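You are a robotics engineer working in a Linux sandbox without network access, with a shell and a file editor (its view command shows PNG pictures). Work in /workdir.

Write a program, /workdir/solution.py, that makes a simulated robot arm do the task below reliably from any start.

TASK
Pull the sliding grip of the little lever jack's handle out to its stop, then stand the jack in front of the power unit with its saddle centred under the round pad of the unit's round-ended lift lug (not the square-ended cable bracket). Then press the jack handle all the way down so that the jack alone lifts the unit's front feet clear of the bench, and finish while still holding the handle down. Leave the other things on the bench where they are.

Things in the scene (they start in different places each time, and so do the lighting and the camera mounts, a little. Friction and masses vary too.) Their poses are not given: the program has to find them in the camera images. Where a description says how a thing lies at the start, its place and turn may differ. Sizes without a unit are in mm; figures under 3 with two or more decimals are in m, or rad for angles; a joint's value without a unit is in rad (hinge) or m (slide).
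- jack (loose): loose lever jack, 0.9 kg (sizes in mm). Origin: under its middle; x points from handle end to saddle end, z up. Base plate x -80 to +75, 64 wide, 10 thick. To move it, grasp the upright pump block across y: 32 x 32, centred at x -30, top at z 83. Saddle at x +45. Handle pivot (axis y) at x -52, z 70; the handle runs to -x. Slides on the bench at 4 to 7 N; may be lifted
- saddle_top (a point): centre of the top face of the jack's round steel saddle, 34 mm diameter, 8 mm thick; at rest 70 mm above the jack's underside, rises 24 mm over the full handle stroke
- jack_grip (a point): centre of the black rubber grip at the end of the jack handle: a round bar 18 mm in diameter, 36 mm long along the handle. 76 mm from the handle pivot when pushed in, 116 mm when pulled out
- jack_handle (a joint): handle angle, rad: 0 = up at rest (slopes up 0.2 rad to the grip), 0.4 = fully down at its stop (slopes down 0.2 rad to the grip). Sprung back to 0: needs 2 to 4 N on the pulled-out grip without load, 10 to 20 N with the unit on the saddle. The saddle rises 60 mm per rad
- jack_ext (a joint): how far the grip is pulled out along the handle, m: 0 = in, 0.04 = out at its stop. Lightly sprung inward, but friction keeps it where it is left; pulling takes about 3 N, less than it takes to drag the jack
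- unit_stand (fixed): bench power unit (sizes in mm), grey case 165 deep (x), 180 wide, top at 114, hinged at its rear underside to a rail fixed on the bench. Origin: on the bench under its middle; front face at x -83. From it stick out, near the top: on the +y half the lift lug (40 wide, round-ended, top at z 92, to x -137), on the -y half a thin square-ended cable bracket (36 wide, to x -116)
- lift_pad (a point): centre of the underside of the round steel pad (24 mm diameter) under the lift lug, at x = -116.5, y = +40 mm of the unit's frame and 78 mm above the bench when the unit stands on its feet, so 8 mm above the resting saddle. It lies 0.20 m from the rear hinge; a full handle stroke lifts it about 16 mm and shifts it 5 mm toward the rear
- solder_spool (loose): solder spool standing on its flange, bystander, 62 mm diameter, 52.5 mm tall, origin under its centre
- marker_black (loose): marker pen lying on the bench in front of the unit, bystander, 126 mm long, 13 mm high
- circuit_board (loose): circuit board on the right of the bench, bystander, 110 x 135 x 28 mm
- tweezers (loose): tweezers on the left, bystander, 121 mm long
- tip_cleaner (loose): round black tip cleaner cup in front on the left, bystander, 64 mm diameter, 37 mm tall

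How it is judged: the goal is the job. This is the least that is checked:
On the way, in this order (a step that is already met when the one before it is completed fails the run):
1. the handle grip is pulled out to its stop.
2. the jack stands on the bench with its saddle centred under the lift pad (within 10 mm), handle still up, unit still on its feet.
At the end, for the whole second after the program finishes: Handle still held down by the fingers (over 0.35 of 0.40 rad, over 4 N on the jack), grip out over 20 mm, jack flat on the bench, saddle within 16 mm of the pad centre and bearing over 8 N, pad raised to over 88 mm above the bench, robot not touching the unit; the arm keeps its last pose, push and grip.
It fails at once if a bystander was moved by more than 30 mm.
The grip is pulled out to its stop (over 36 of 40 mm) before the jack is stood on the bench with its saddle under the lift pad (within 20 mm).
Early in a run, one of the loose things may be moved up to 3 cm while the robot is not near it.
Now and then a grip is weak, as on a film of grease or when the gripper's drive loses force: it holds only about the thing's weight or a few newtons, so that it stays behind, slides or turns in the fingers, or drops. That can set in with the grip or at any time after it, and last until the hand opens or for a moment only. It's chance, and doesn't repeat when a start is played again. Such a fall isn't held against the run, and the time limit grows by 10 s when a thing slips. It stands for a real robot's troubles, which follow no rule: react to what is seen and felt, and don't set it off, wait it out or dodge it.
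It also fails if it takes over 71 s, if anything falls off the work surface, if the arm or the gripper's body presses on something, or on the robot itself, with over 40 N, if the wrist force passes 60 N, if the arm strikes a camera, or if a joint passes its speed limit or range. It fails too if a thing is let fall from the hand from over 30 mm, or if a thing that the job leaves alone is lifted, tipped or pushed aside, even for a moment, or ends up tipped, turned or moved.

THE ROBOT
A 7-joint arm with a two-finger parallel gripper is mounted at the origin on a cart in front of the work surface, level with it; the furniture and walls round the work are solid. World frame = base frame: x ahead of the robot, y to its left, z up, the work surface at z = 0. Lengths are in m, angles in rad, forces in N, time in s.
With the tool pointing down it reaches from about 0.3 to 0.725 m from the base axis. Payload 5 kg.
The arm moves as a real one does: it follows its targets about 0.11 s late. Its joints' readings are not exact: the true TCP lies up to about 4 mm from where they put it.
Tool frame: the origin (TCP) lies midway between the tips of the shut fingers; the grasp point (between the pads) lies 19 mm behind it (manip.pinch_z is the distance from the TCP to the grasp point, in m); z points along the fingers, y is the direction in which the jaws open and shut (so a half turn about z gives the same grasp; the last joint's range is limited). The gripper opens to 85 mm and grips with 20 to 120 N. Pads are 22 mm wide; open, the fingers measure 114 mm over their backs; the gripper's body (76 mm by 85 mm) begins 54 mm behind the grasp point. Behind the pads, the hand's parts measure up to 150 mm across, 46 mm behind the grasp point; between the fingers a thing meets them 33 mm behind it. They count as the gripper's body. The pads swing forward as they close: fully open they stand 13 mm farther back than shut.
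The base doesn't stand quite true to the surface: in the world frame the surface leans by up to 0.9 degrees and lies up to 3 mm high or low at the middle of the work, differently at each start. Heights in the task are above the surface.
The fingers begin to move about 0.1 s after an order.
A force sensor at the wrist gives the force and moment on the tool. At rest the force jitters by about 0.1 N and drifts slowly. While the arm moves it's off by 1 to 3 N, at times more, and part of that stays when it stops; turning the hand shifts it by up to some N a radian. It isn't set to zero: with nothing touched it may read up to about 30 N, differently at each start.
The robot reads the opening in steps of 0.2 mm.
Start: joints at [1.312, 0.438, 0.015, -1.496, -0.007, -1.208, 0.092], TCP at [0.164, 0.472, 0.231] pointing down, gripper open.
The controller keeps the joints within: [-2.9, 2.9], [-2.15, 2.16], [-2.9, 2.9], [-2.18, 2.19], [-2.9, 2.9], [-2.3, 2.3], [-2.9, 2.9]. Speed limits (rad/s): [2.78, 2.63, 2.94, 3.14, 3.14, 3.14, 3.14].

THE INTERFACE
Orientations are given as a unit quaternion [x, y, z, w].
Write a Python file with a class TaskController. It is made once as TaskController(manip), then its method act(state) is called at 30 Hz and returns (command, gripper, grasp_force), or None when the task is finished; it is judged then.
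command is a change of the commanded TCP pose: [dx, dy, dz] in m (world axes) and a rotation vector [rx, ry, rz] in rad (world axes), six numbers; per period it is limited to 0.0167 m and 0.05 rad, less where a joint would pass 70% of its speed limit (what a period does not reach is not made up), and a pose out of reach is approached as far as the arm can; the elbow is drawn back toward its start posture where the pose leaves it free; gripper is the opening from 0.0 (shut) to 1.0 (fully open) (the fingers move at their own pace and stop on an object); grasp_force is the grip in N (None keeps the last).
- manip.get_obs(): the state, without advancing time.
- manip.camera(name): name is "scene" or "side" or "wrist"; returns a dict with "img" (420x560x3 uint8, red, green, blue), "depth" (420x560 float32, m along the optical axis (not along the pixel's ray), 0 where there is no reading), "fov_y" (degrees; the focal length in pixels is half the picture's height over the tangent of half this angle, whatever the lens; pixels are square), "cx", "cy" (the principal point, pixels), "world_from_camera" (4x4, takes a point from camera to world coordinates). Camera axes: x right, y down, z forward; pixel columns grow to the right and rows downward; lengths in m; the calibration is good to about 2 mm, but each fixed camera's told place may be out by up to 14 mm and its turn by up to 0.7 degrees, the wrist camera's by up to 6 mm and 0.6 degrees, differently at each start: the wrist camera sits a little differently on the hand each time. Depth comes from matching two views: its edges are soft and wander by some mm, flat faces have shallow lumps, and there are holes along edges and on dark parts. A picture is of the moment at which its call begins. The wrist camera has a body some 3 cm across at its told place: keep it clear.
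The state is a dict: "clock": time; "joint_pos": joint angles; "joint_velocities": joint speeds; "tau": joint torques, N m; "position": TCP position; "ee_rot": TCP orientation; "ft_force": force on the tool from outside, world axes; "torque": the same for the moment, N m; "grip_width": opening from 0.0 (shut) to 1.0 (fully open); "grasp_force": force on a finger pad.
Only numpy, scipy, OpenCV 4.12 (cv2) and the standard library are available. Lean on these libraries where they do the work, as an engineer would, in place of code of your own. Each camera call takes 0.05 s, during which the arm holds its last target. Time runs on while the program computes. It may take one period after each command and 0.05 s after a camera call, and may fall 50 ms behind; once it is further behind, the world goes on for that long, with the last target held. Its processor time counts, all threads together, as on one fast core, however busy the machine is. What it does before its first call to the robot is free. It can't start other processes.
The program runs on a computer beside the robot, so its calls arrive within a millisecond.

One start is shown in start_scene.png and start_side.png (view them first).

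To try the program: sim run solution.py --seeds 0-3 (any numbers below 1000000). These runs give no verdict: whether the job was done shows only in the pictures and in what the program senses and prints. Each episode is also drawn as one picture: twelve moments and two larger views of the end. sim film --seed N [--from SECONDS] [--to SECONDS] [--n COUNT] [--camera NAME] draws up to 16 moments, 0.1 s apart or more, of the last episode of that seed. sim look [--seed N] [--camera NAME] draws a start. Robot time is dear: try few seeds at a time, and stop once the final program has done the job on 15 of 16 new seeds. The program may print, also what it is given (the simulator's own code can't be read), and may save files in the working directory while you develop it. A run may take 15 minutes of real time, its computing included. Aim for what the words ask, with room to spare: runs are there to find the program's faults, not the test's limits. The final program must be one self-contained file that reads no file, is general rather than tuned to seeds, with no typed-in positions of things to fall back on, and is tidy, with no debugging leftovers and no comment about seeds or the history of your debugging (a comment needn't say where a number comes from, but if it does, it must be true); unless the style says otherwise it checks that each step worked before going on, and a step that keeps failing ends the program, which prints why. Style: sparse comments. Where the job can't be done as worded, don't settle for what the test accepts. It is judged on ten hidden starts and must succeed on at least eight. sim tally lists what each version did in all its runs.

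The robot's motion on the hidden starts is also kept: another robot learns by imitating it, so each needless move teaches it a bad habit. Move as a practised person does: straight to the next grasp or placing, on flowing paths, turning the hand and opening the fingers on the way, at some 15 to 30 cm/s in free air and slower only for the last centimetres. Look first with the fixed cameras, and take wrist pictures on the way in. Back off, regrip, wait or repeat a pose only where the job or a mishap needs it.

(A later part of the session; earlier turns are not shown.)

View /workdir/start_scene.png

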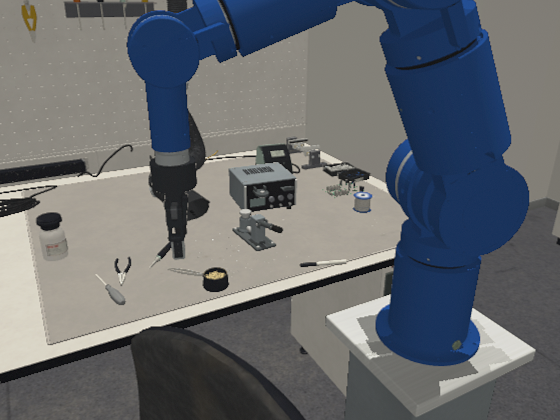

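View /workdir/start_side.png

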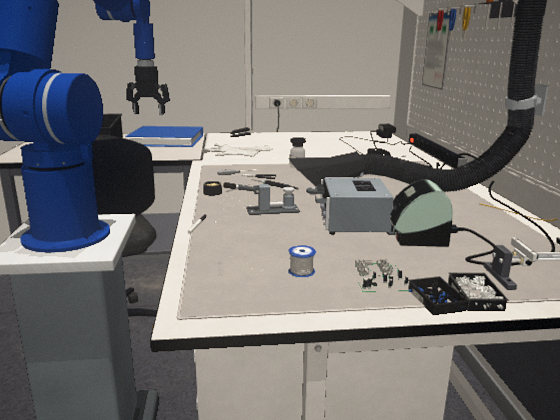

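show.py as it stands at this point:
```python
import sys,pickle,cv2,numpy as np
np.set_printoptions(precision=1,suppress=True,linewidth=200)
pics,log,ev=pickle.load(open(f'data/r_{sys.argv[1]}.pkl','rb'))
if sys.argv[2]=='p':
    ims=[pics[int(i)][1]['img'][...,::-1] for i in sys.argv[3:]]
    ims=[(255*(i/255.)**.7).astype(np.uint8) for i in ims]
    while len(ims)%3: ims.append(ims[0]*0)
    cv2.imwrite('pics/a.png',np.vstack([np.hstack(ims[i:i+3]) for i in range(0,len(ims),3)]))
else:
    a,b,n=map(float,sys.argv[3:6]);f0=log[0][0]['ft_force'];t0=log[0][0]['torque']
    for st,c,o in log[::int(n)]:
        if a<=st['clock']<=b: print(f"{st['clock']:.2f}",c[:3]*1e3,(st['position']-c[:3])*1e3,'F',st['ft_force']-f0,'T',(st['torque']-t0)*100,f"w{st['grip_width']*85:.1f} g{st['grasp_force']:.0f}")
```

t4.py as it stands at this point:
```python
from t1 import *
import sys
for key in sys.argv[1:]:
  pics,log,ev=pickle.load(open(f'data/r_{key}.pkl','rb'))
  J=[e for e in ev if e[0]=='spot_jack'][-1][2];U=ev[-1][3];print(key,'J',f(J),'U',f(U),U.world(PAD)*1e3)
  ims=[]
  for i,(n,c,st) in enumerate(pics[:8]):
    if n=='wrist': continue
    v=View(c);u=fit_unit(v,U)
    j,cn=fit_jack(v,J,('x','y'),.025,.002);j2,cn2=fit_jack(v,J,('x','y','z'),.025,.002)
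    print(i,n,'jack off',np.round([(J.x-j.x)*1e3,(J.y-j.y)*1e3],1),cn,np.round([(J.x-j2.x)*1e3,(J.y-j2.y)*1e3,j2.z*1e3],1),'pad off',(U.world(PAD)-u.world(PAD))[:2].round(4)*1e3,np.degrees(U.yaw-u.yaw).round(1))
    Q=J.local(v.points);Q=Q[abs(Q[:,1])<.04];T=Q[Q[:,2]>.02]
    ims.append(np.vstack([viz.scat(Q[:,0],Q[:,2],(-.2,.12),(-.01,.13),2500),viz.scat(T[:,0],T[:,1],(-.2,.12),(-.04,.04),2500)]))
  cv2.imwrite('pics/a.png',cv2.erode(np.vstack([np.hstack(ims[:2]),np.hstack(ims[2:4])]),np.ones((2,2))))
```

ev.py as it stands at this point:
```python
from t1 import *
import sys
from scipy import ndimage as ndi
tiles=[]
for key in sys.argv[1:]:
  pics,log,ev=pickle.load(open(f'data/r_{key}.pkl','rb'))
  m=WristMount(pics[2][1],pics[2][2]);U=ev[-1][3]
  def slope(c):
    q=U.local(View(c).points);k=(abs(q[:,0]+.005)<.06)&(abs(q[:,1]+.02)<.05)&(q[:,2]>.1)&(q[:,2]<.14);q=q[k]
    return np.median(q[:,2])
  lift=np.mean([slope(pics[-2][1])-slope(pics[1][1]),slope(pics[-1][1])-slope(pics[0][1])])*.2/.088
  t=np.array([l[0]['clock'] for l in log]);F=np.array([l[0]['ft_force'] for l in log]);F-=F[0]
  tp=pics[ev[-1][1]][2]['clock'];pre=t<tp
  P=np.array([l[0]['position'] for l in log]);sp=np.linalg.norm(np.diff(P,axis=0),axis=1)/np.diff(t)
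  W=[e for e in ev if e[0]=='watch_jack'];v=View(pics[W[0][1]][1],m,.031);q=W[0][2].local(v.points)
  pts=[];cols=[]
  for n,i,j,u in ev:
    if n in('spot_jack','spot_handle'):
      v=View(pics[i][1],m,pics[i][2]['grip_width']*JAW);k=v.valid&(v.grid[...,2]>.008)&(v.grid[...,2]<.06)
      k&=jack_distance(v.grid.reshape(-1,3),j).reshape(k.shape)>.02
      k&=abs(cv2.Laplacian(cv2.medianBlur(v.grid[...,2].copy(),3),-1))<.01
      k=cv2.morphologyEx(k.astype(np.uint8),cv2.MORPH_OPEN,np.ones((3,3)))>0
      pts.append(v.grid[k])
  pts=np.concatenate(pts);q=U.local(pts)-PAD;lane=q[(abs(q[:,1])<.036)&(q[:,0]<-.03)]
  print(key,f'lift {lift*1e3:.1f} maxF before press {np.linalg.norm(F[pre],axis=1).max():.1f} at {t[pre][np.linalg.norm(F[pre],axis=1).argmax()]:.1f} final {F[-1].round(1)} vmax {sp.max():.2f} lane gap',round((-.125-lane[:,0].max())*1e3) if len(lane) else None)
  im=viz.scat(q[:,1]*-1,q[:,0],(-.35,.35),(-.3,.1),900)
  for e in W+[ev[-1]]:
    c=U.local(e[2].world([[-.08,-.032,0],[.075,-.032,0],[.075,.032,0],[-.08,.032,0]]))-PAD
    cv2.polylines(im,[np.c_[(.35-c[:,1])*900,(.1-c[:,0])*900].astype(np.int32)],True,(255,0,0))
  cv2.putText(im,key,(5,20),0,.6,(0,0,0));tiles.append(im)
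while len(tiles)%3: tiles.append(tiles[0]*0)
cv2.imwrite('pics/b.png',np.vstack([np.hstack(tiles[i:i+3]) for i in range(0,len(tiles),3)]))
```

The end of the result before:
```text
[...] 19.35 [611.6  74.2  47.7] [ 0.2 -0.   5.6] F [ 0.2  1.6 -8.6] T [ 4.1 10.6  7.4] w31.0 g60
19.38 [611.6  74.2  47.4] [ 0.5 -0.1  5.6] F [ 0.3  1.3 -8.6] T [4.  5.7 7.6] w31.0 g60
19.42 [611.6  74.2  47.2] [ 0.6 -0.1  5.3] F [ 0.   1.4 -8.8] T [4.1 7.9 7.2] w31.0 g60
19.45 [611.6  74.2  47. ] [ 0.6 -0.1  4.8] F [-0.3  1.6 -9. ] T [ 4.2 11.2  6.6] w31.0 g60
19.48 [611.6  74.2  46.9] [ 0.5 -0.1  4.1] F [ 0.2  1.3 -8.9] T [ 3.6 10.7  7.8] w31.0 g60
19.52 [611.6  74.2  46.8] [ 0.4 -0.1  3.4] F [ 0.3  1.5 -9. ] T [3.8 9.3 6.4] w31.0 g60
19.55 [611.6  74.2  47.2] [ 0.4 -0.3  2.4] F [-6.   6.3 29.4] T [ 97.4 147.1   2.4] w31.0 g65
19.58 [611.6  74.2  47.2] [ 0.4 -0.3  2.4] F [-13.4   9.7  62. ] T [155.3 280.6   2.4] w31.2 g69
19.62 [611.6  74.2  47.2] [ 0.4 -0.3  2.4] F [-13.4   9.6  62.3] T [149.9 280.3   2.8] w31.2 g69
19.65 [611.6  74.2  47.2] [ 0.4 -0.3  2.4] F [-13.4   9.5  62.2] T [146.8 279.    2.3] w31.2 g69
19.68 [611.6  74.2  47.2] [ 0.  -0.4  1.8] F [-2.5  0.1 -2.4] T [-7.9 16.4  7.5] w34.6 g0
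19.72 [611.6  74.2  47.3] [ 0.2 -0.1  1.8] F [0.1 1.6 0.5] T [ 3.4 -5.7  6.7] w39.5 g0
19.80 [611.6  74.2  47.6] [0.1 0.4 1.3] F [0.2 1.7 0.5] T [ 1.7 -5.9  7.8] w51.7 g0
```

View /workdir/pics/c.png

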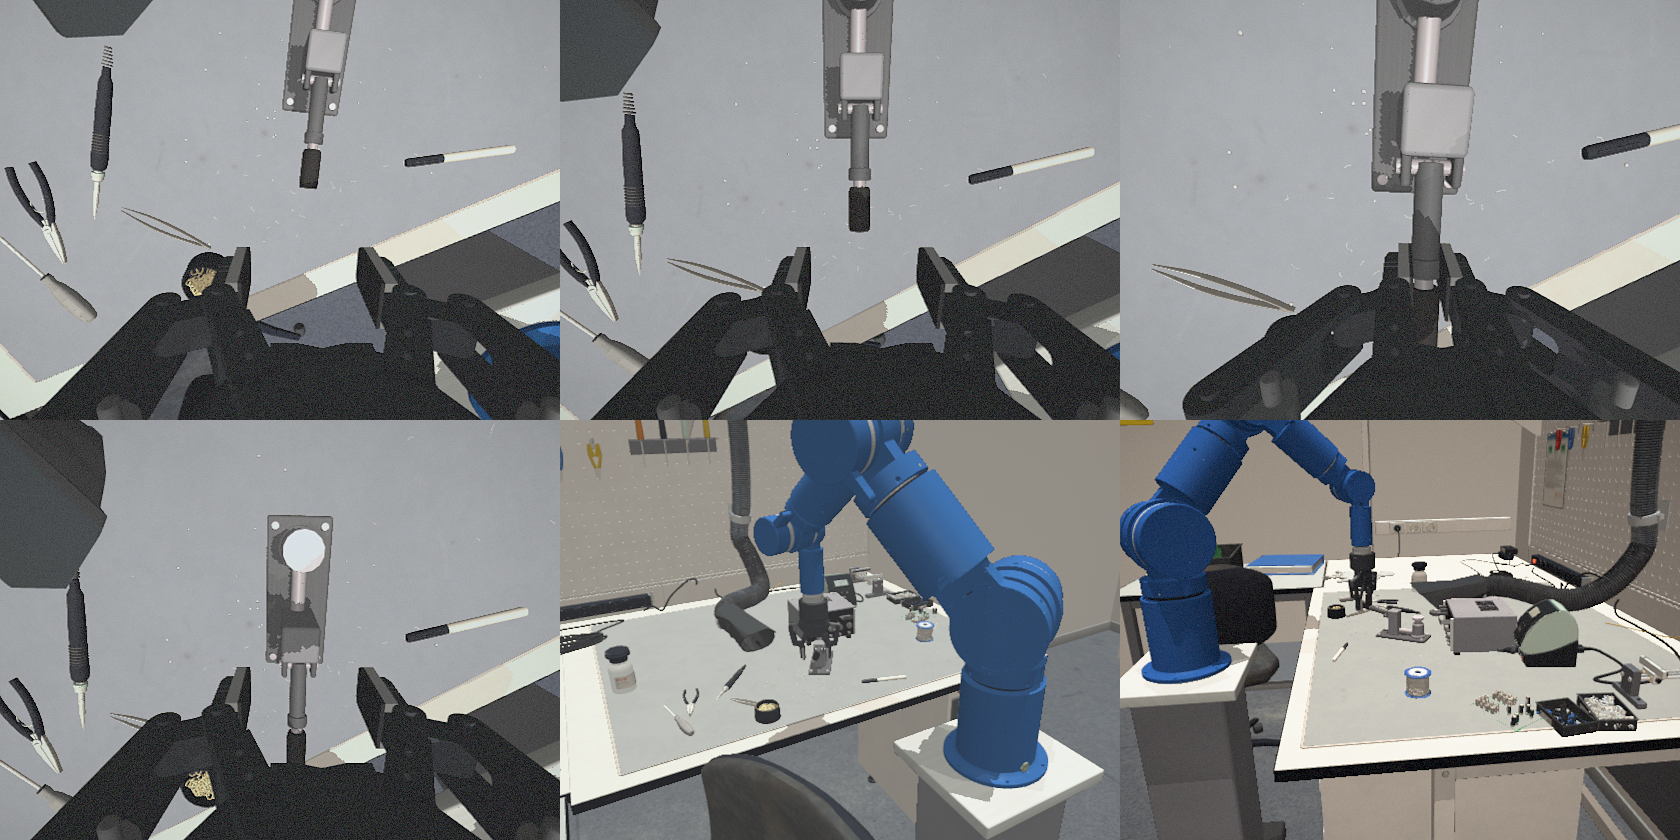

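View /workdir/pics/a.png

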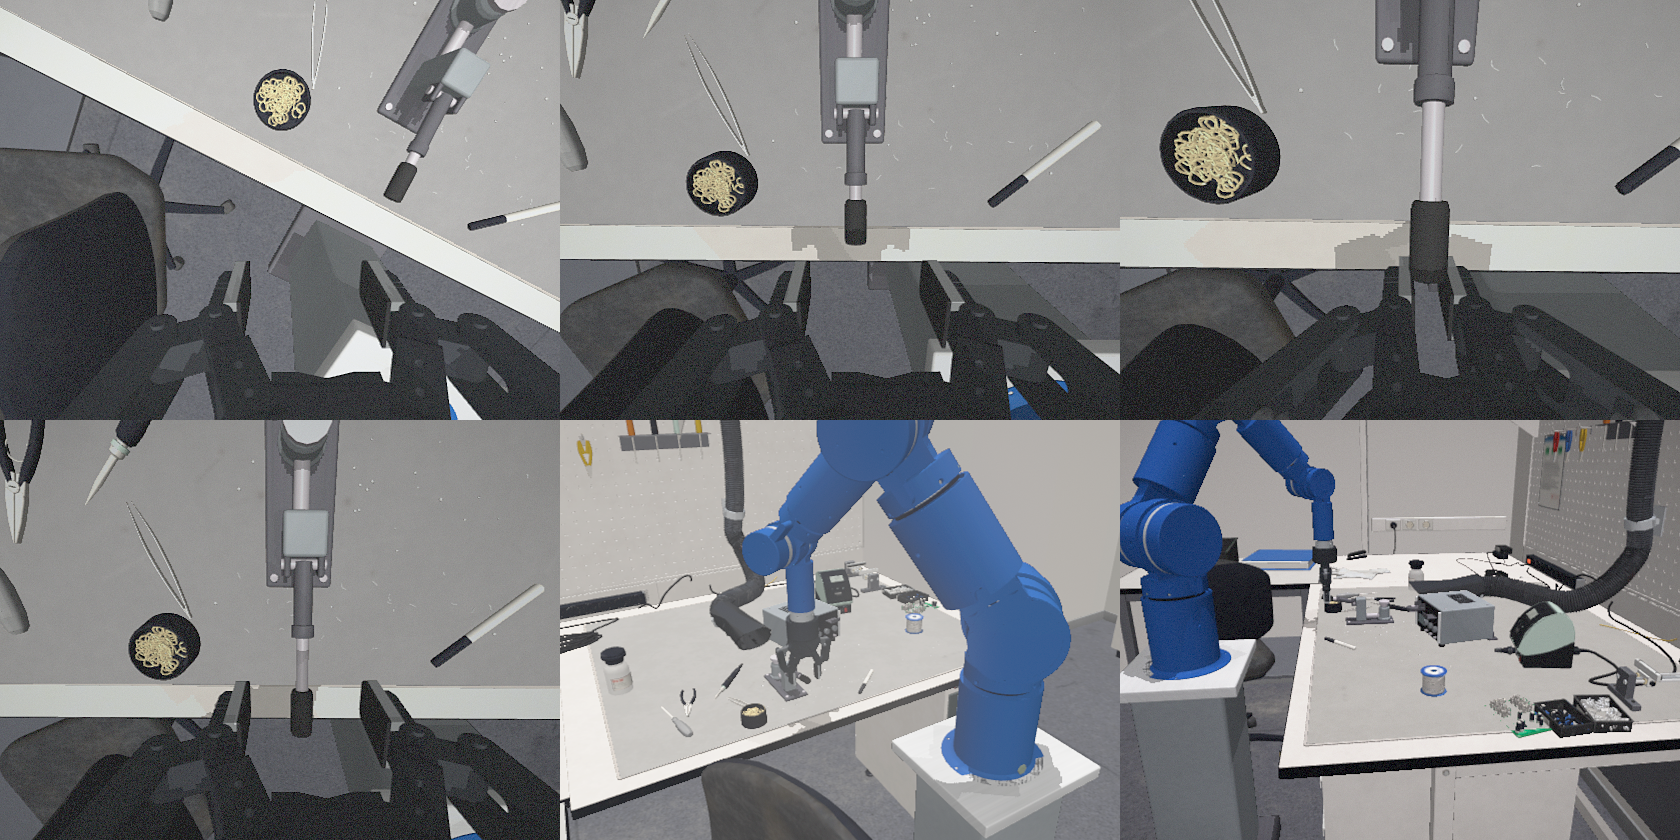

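```bash
cd /workdir; sim film --seed 5 --from 3.7 --to 4.8 --n 12 --camera wrist; sim film --seed 6 --from 2.9 --to 4.0 --n 12 --camera wrist; python3 show.py -2.42 l 3.85 4.25 1;  python3 show.py 1.57 l 3.05 3.3 1
```

```text
picture: /workdir/pics/part_0_5.png
picture: /workdir/pics/part_1_6.png
3.88 [471.3 194.5  70.8] [-0.5 -0.3 -1.3] F [ 1.3 -0.9 -0.1] T [-17.1   1.5 -62.9] w23.0 g0
3.91 [471.3 194.5  70.8] [-0.6 -0.4 -1.6] F [1.8 2.6 1.5] T [ 40.1 -11.4 -60.6] w17.8 g2
3.94 [471.3 194.5  70.8] [-0.7 -0.3 -1.7] F [ 1.9 -0.5  3.4] T [-11.1 -15.3 -55. ] w16.5 g39
3.98 [471.2 194.5  70.8] [-0.5 -0.3 -1.7] F [ 2.1 -1.9  3.1] T [-35.3 -16.2 -57.4] w16.5 g39
4.01 [470.9 194.7  70.8] [-0.2 -0.4 -1.6] F [ 2.5 -3.   2. ] T [-53.1 -19.7 -60.3] w16.5 g39
4.04 [470.4 195.   71. ] [ 0.5 -0.7 -1.4] F [ 2.7 -2.5 -1.9] T [-42.2 -21.5 -60.1] w16.5 g39
4.08 [469.5 195.5  71.2] [ 1.3 -1.  -1.4] F [ 2.6 -1.4 -4.2] T [-28.9 -17.9 -60.4] w16.5 g39
4.11 [468.3 196.3  71.5] [ 2.3 -1.7 -1.5] F [-1.7 -2.9 -0.6] T [-32.9  21.3 -62.7] w15.2 g0
4.14 [466.7 197.2  71.8] [ 3.7 -2.5 -1.5] F [ 3.  -3.5 -0.7] T [-86.6 -23.3 -49.6] w13.8 g64
4.17 [464.7 198.4  72.3] [ 5.5 -3.5 -1.6] F [ 4.2 -3.4 -0.3] T [-89.4 -34.8 -49.6] w13.8 g79
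4.21 [462.5 199.7  72.8] [ 7.4 -4.8 -1.7] F [ 4.9 -3.1 -1.7] T [-75.2 -45.1 -47.7] w13.8 g82
4.24 [460.  201.2  73.4] [ 9.2 -6.3 -1.9] F [ 5.2 -2.3 -3.2] T [-56.2 -50.4 -47.2] w13.8 g82
3.08 [361.9 271.6  76.1] [0.5 0.2 1.1] F [ 0.9 -1.1  0.1] T [ -4.1   3.8 -51.2] w23.0 g0
3.11 [361.9 271.6  76.1] [0.4 0.1 0.8] F [ 0.9 -3.1  1.3] T [-37.4   5.  -52.5] w17.8 g1
3.14 [361.9 271.6  76.1] [ 0.3 -0.1  0.6] F [ 3.1 -1.5  3.3] T [-17.6 -38.  -54.1] w16.5 g39
3.17 [361.8 271.6  76.1] [ 0.2 -0.2  0.2] F [ 1.2 -1.5 -1.1] T [ -7.4   2.8 -58.4] w13.8 g43
3.21 [361.4 271.6  76.2] [ 0.4 -0.2 -0.1] F [ 2.6 -2.7  1.4] T [-16.2 -27.  -62.4] w13.8 g49
3.24 [360.7 271.6  76.3] [ 1.  -0.2 -0.6] F [ 0.6 -3.   2.8] T [-21.5   3.8 -63.6] w13.8 g51
3.27 [359.7 271.6  76.5] [ 2.  -0.2 -1.1] F [ 1.9 -3.   2.3] T [-18.  -20.2 -63.5] w13.8 g51
```

View /workdir/pics/part_0_5.png

View /workdir/pics/part_1_6.png

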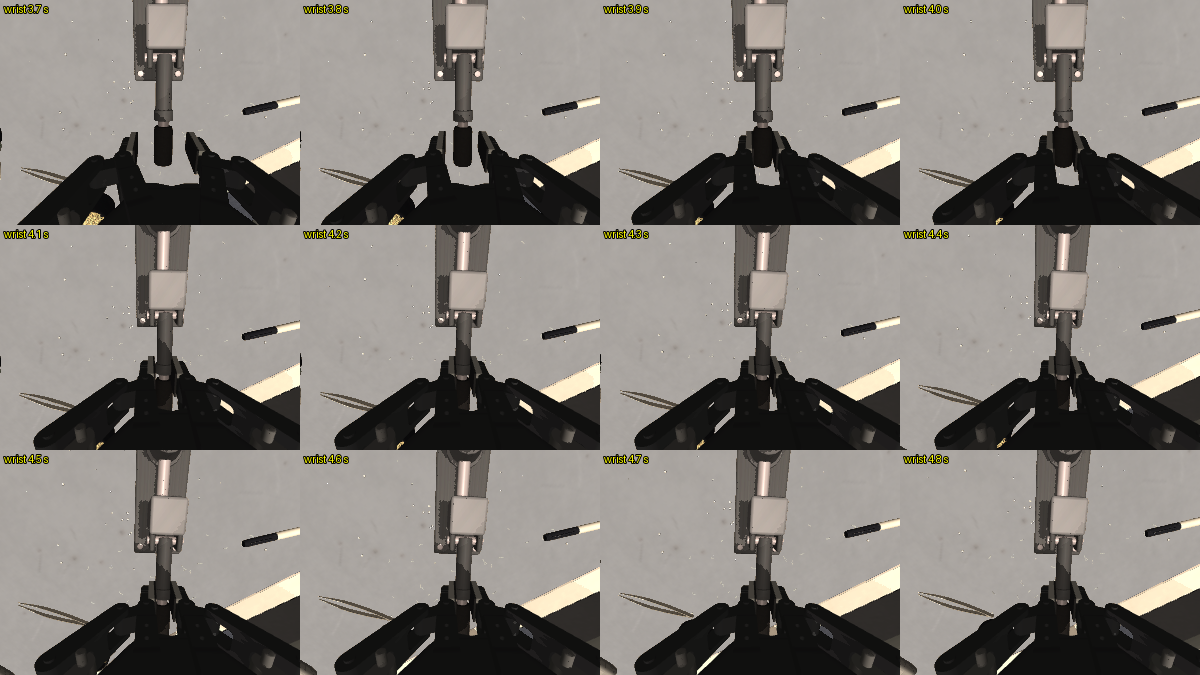

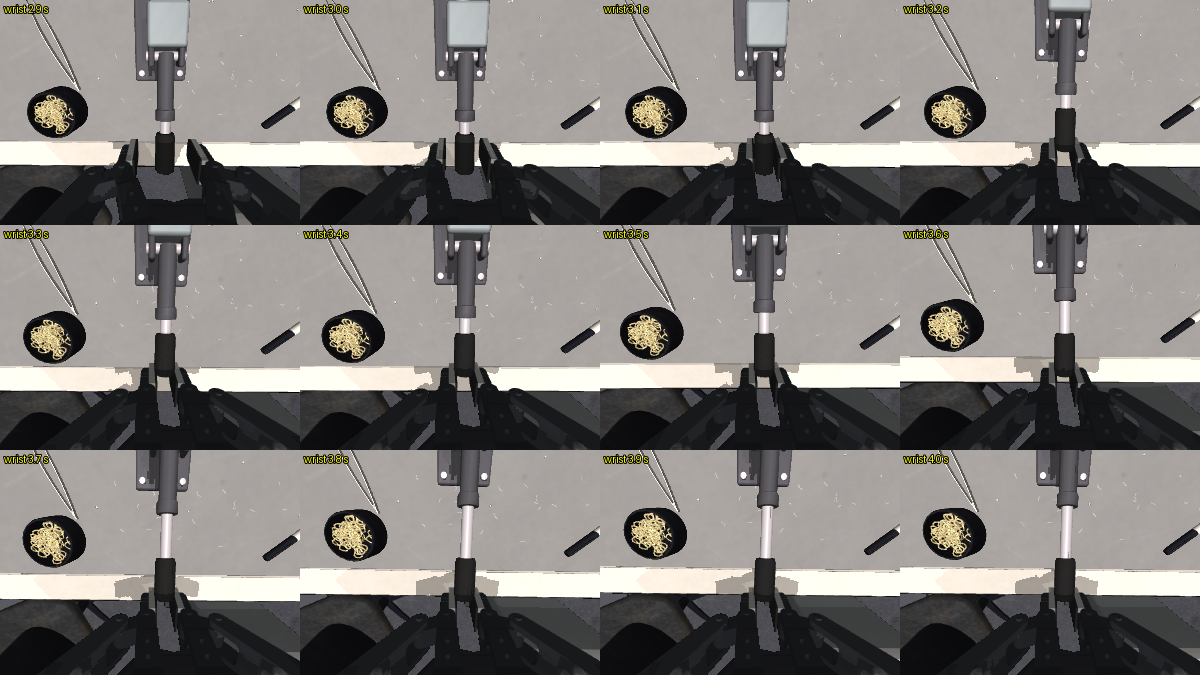

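```bash
cd /workdir; sim film --seed 4 --from 13.0 --to 13.7 --n 4 --camera side; sim film --seed 4 --from 13.0 --to 13.7 --n 4 --camera wrist;  python3 show.py -3.75 p 0 1 13 14 15 32; python3 show.py -3.75 l 21.4 22.4 2
```

View /workdir/pics/a.png

View /workdir/pics/part_2_4.png

View /workdir/pics/part_3_4.png

```text
picture: /workdir/pics/part_2_4.png
picture: /workdir/pics/part_3_4.png
21.45 [471.7 100.4  92.6] [ 2.1  0.2 11.1] F [-0.1  2.   2.6] T [11.2  7.4  7.2] w0.0 g1
21.52 [471.3 100.5  87.8] [ 1.2  0.2 10.1] F [-1.1  2.6  2.7] T [21.  16.2  6.5] w0.0 g1
21.58 [471.1 100.5  83.1] [0.4 0.3 9.6] F [-1.7  2.5  3. ] T [19.5 18.1  6.5] w0.0 g1
21.65 [471.1 100.5  78.5] [-0.   0.4  9.4] F [-0.8  2.5 11.1] T [22.4 20.9  7.2] w0.0 g6
21.72 [471.1 100.5  74.3] [0.6 0.4 9.4] F [-1.   2.2 15.9] T [18.8 19.7  7.4] w0.0 g8
21.78 [471.1 100.5  70.8] [1.  0.2 8.9] F [-1.3  2.4 16.5] T [22.3 22.7  8.7] w-0.0 g8
21.85 [471.1 100.5  67.9] [0.8 0.3 7.6] F [-2.2  2.4 17.7] T [18.  24.8  7.6] w-0.0 g9
21.92 [471.1 100.5  65.8] [0.7 0.2 6. ] F [-2.8  2.8 25.3] T [29.2 36.8  7.8] w-0.0 g13
21.98 [471.1 100.5  64.4] [0.7 0.2 4.6] F [-4.1  3.3 33.6] T [36.2 57.1  8. ] w-0.0 g17
22.05 [471.1 100.5  64.5] [0.9 0.2 2.6] F [-4.7  3.8 39. ] T [39.5 73.2  9.3] w-0.0 g20
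22.12 [471.2 100.5  65.5] [0.9 0.2 0.5] F [-5.1  3.7 40.7] T [43.4 75.6  8.5] w-0.0 g21
22.18 [471.3 100.5  68.1] [ 0.7  0.2 -2.2] F [-4.2  3.8 39.2] T [43.2 61.1  9.1] w-0.0 g20
22.25 [471.6 100.4  72.5] [ 0.4  0.1 -6.7] F [-3.3  3.9 38.8] T [46.3 44.6  8.5] w-0.0 g19
22.32 [472.  100.3  78.8] [ -0.1   0.1 -12.9] F [-2.6  4.2 38. ] T [53.3 31.9  8.7] w-0.0 g19
22.38 [472.5 100.2  86.4] [ -2.2  -0.3 -19.1] F [ 2.2  6.7 26.7] T [110.3 -41.9  10.2] w-0.0 g13
```

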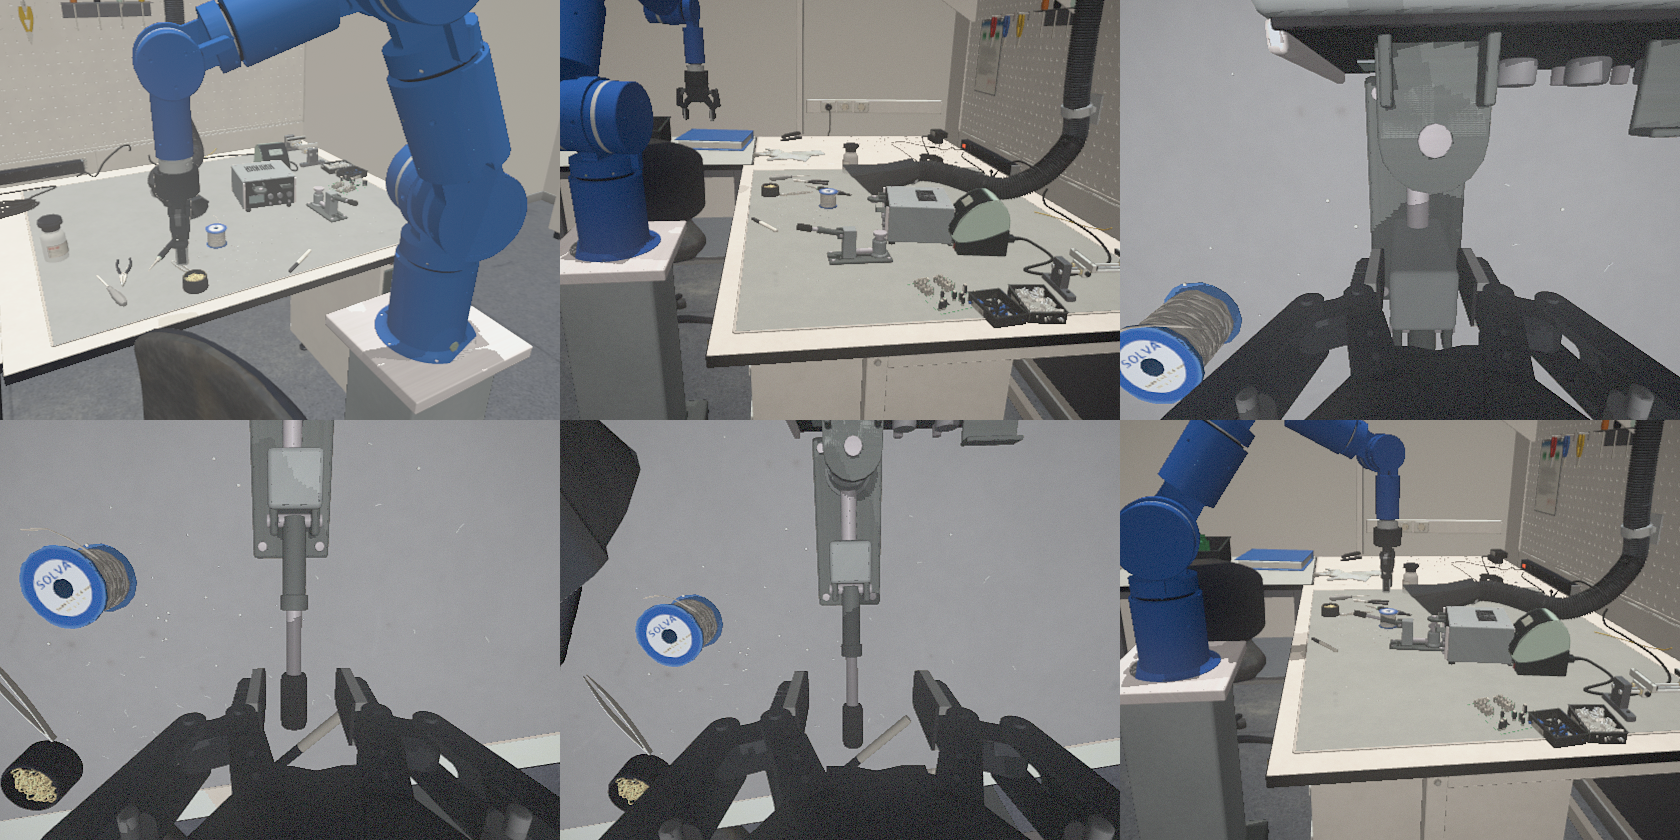

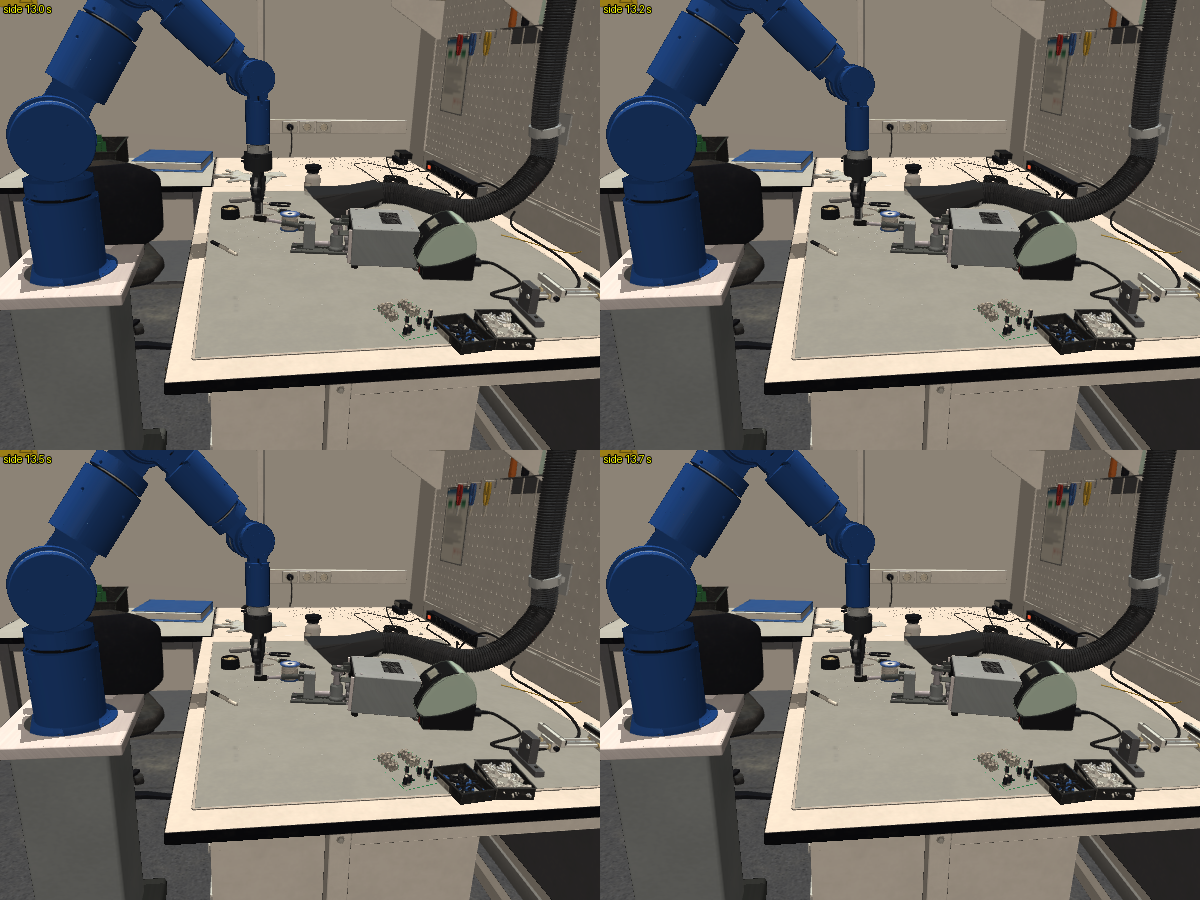

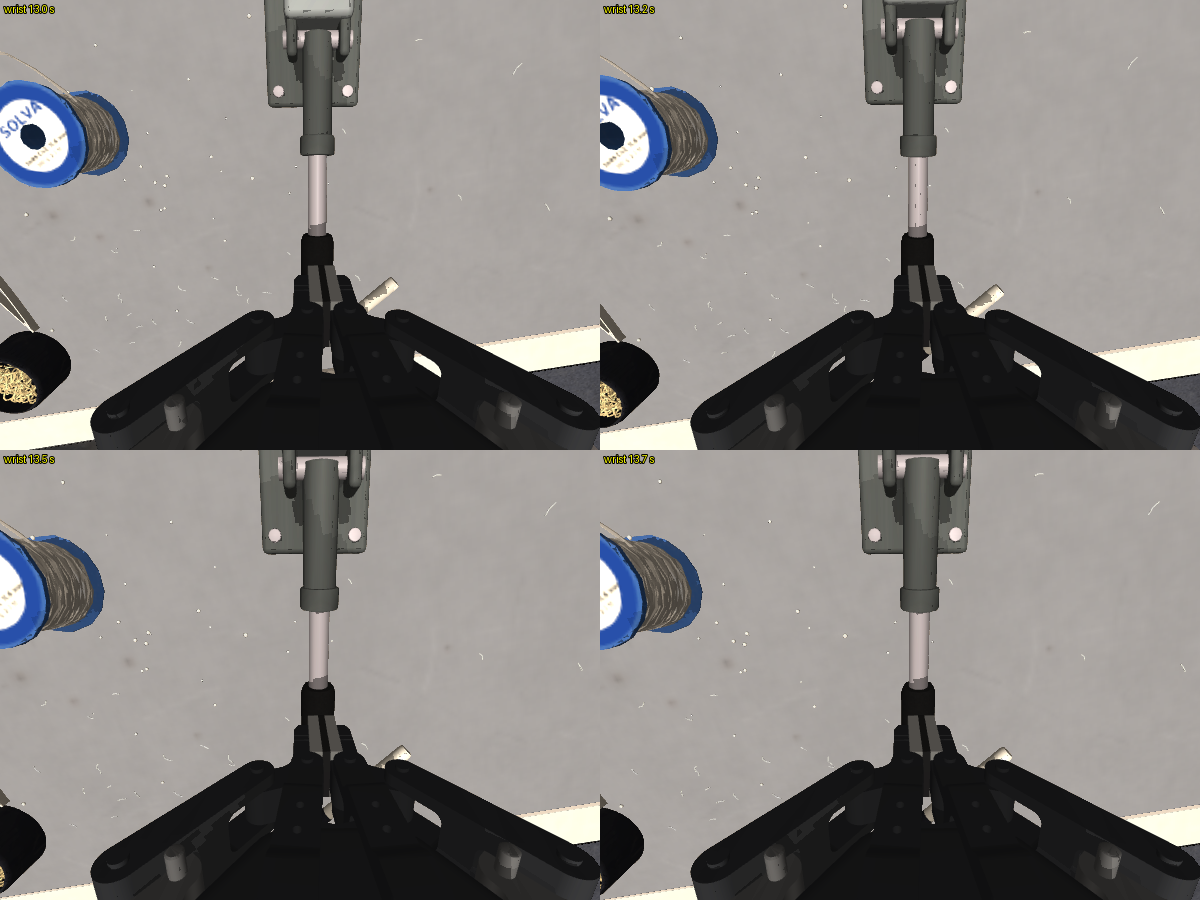

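```bash
cd /workdir; cat > t5.py <<'E'
from t1 import *
import sys
T=[]
for key in sys.argv[1:]:
  pics,log,ev=pickle.load(open(f'data/r_{key}.pkl','rb'));U=ev[-1][3]
  for i in (1,0):
    v=View(pics[i][1]);u=fit_unit(v,U)
    P,_=viz.cloud(pics[i][1]);P[:,2]-=v.bench(P[:,0],P[:,1]);q=u.local(P);q=q[(q[:,2]>.03)&(q[:,2]<.2)]
    im=viz.scat(-q[:,1],q[:,0],(-.13,.22),(-.1,.22),1300);cv2.rectangle(im,(int(.04*1300),int(.137*1300)),(int(.22*1300),int(.303*1300)),(0,160,0));cv2.putText(im,key+f(U),(5,20),0,.5,(0,0,255));T.append(im)
cv2.imwrite('pics/a.png',np.vstack([np.hstack(T[i:i+4]) for i in range(0,len(T),4)]))
E
python3 t5.py -3.75 -17.74 -2.42 -15.20; python3 -c "
import pickle,cv2,numpy as np
p=pickle.load(open('data/r_-3.75.pkl','rb'))[0]
cv2.imwrite('pics/b.png',np.hstack([cv2.resize(p[0][1]['img'][120:230,215:335,::-1],None,fx=6,fy=6),cv2.resize(p[1][1]['img'][160:270,310:470,::-1],None,fx=6,fy=6)]))"
```

View /workdir/pics/a.png

View /workdir/pics/b.png

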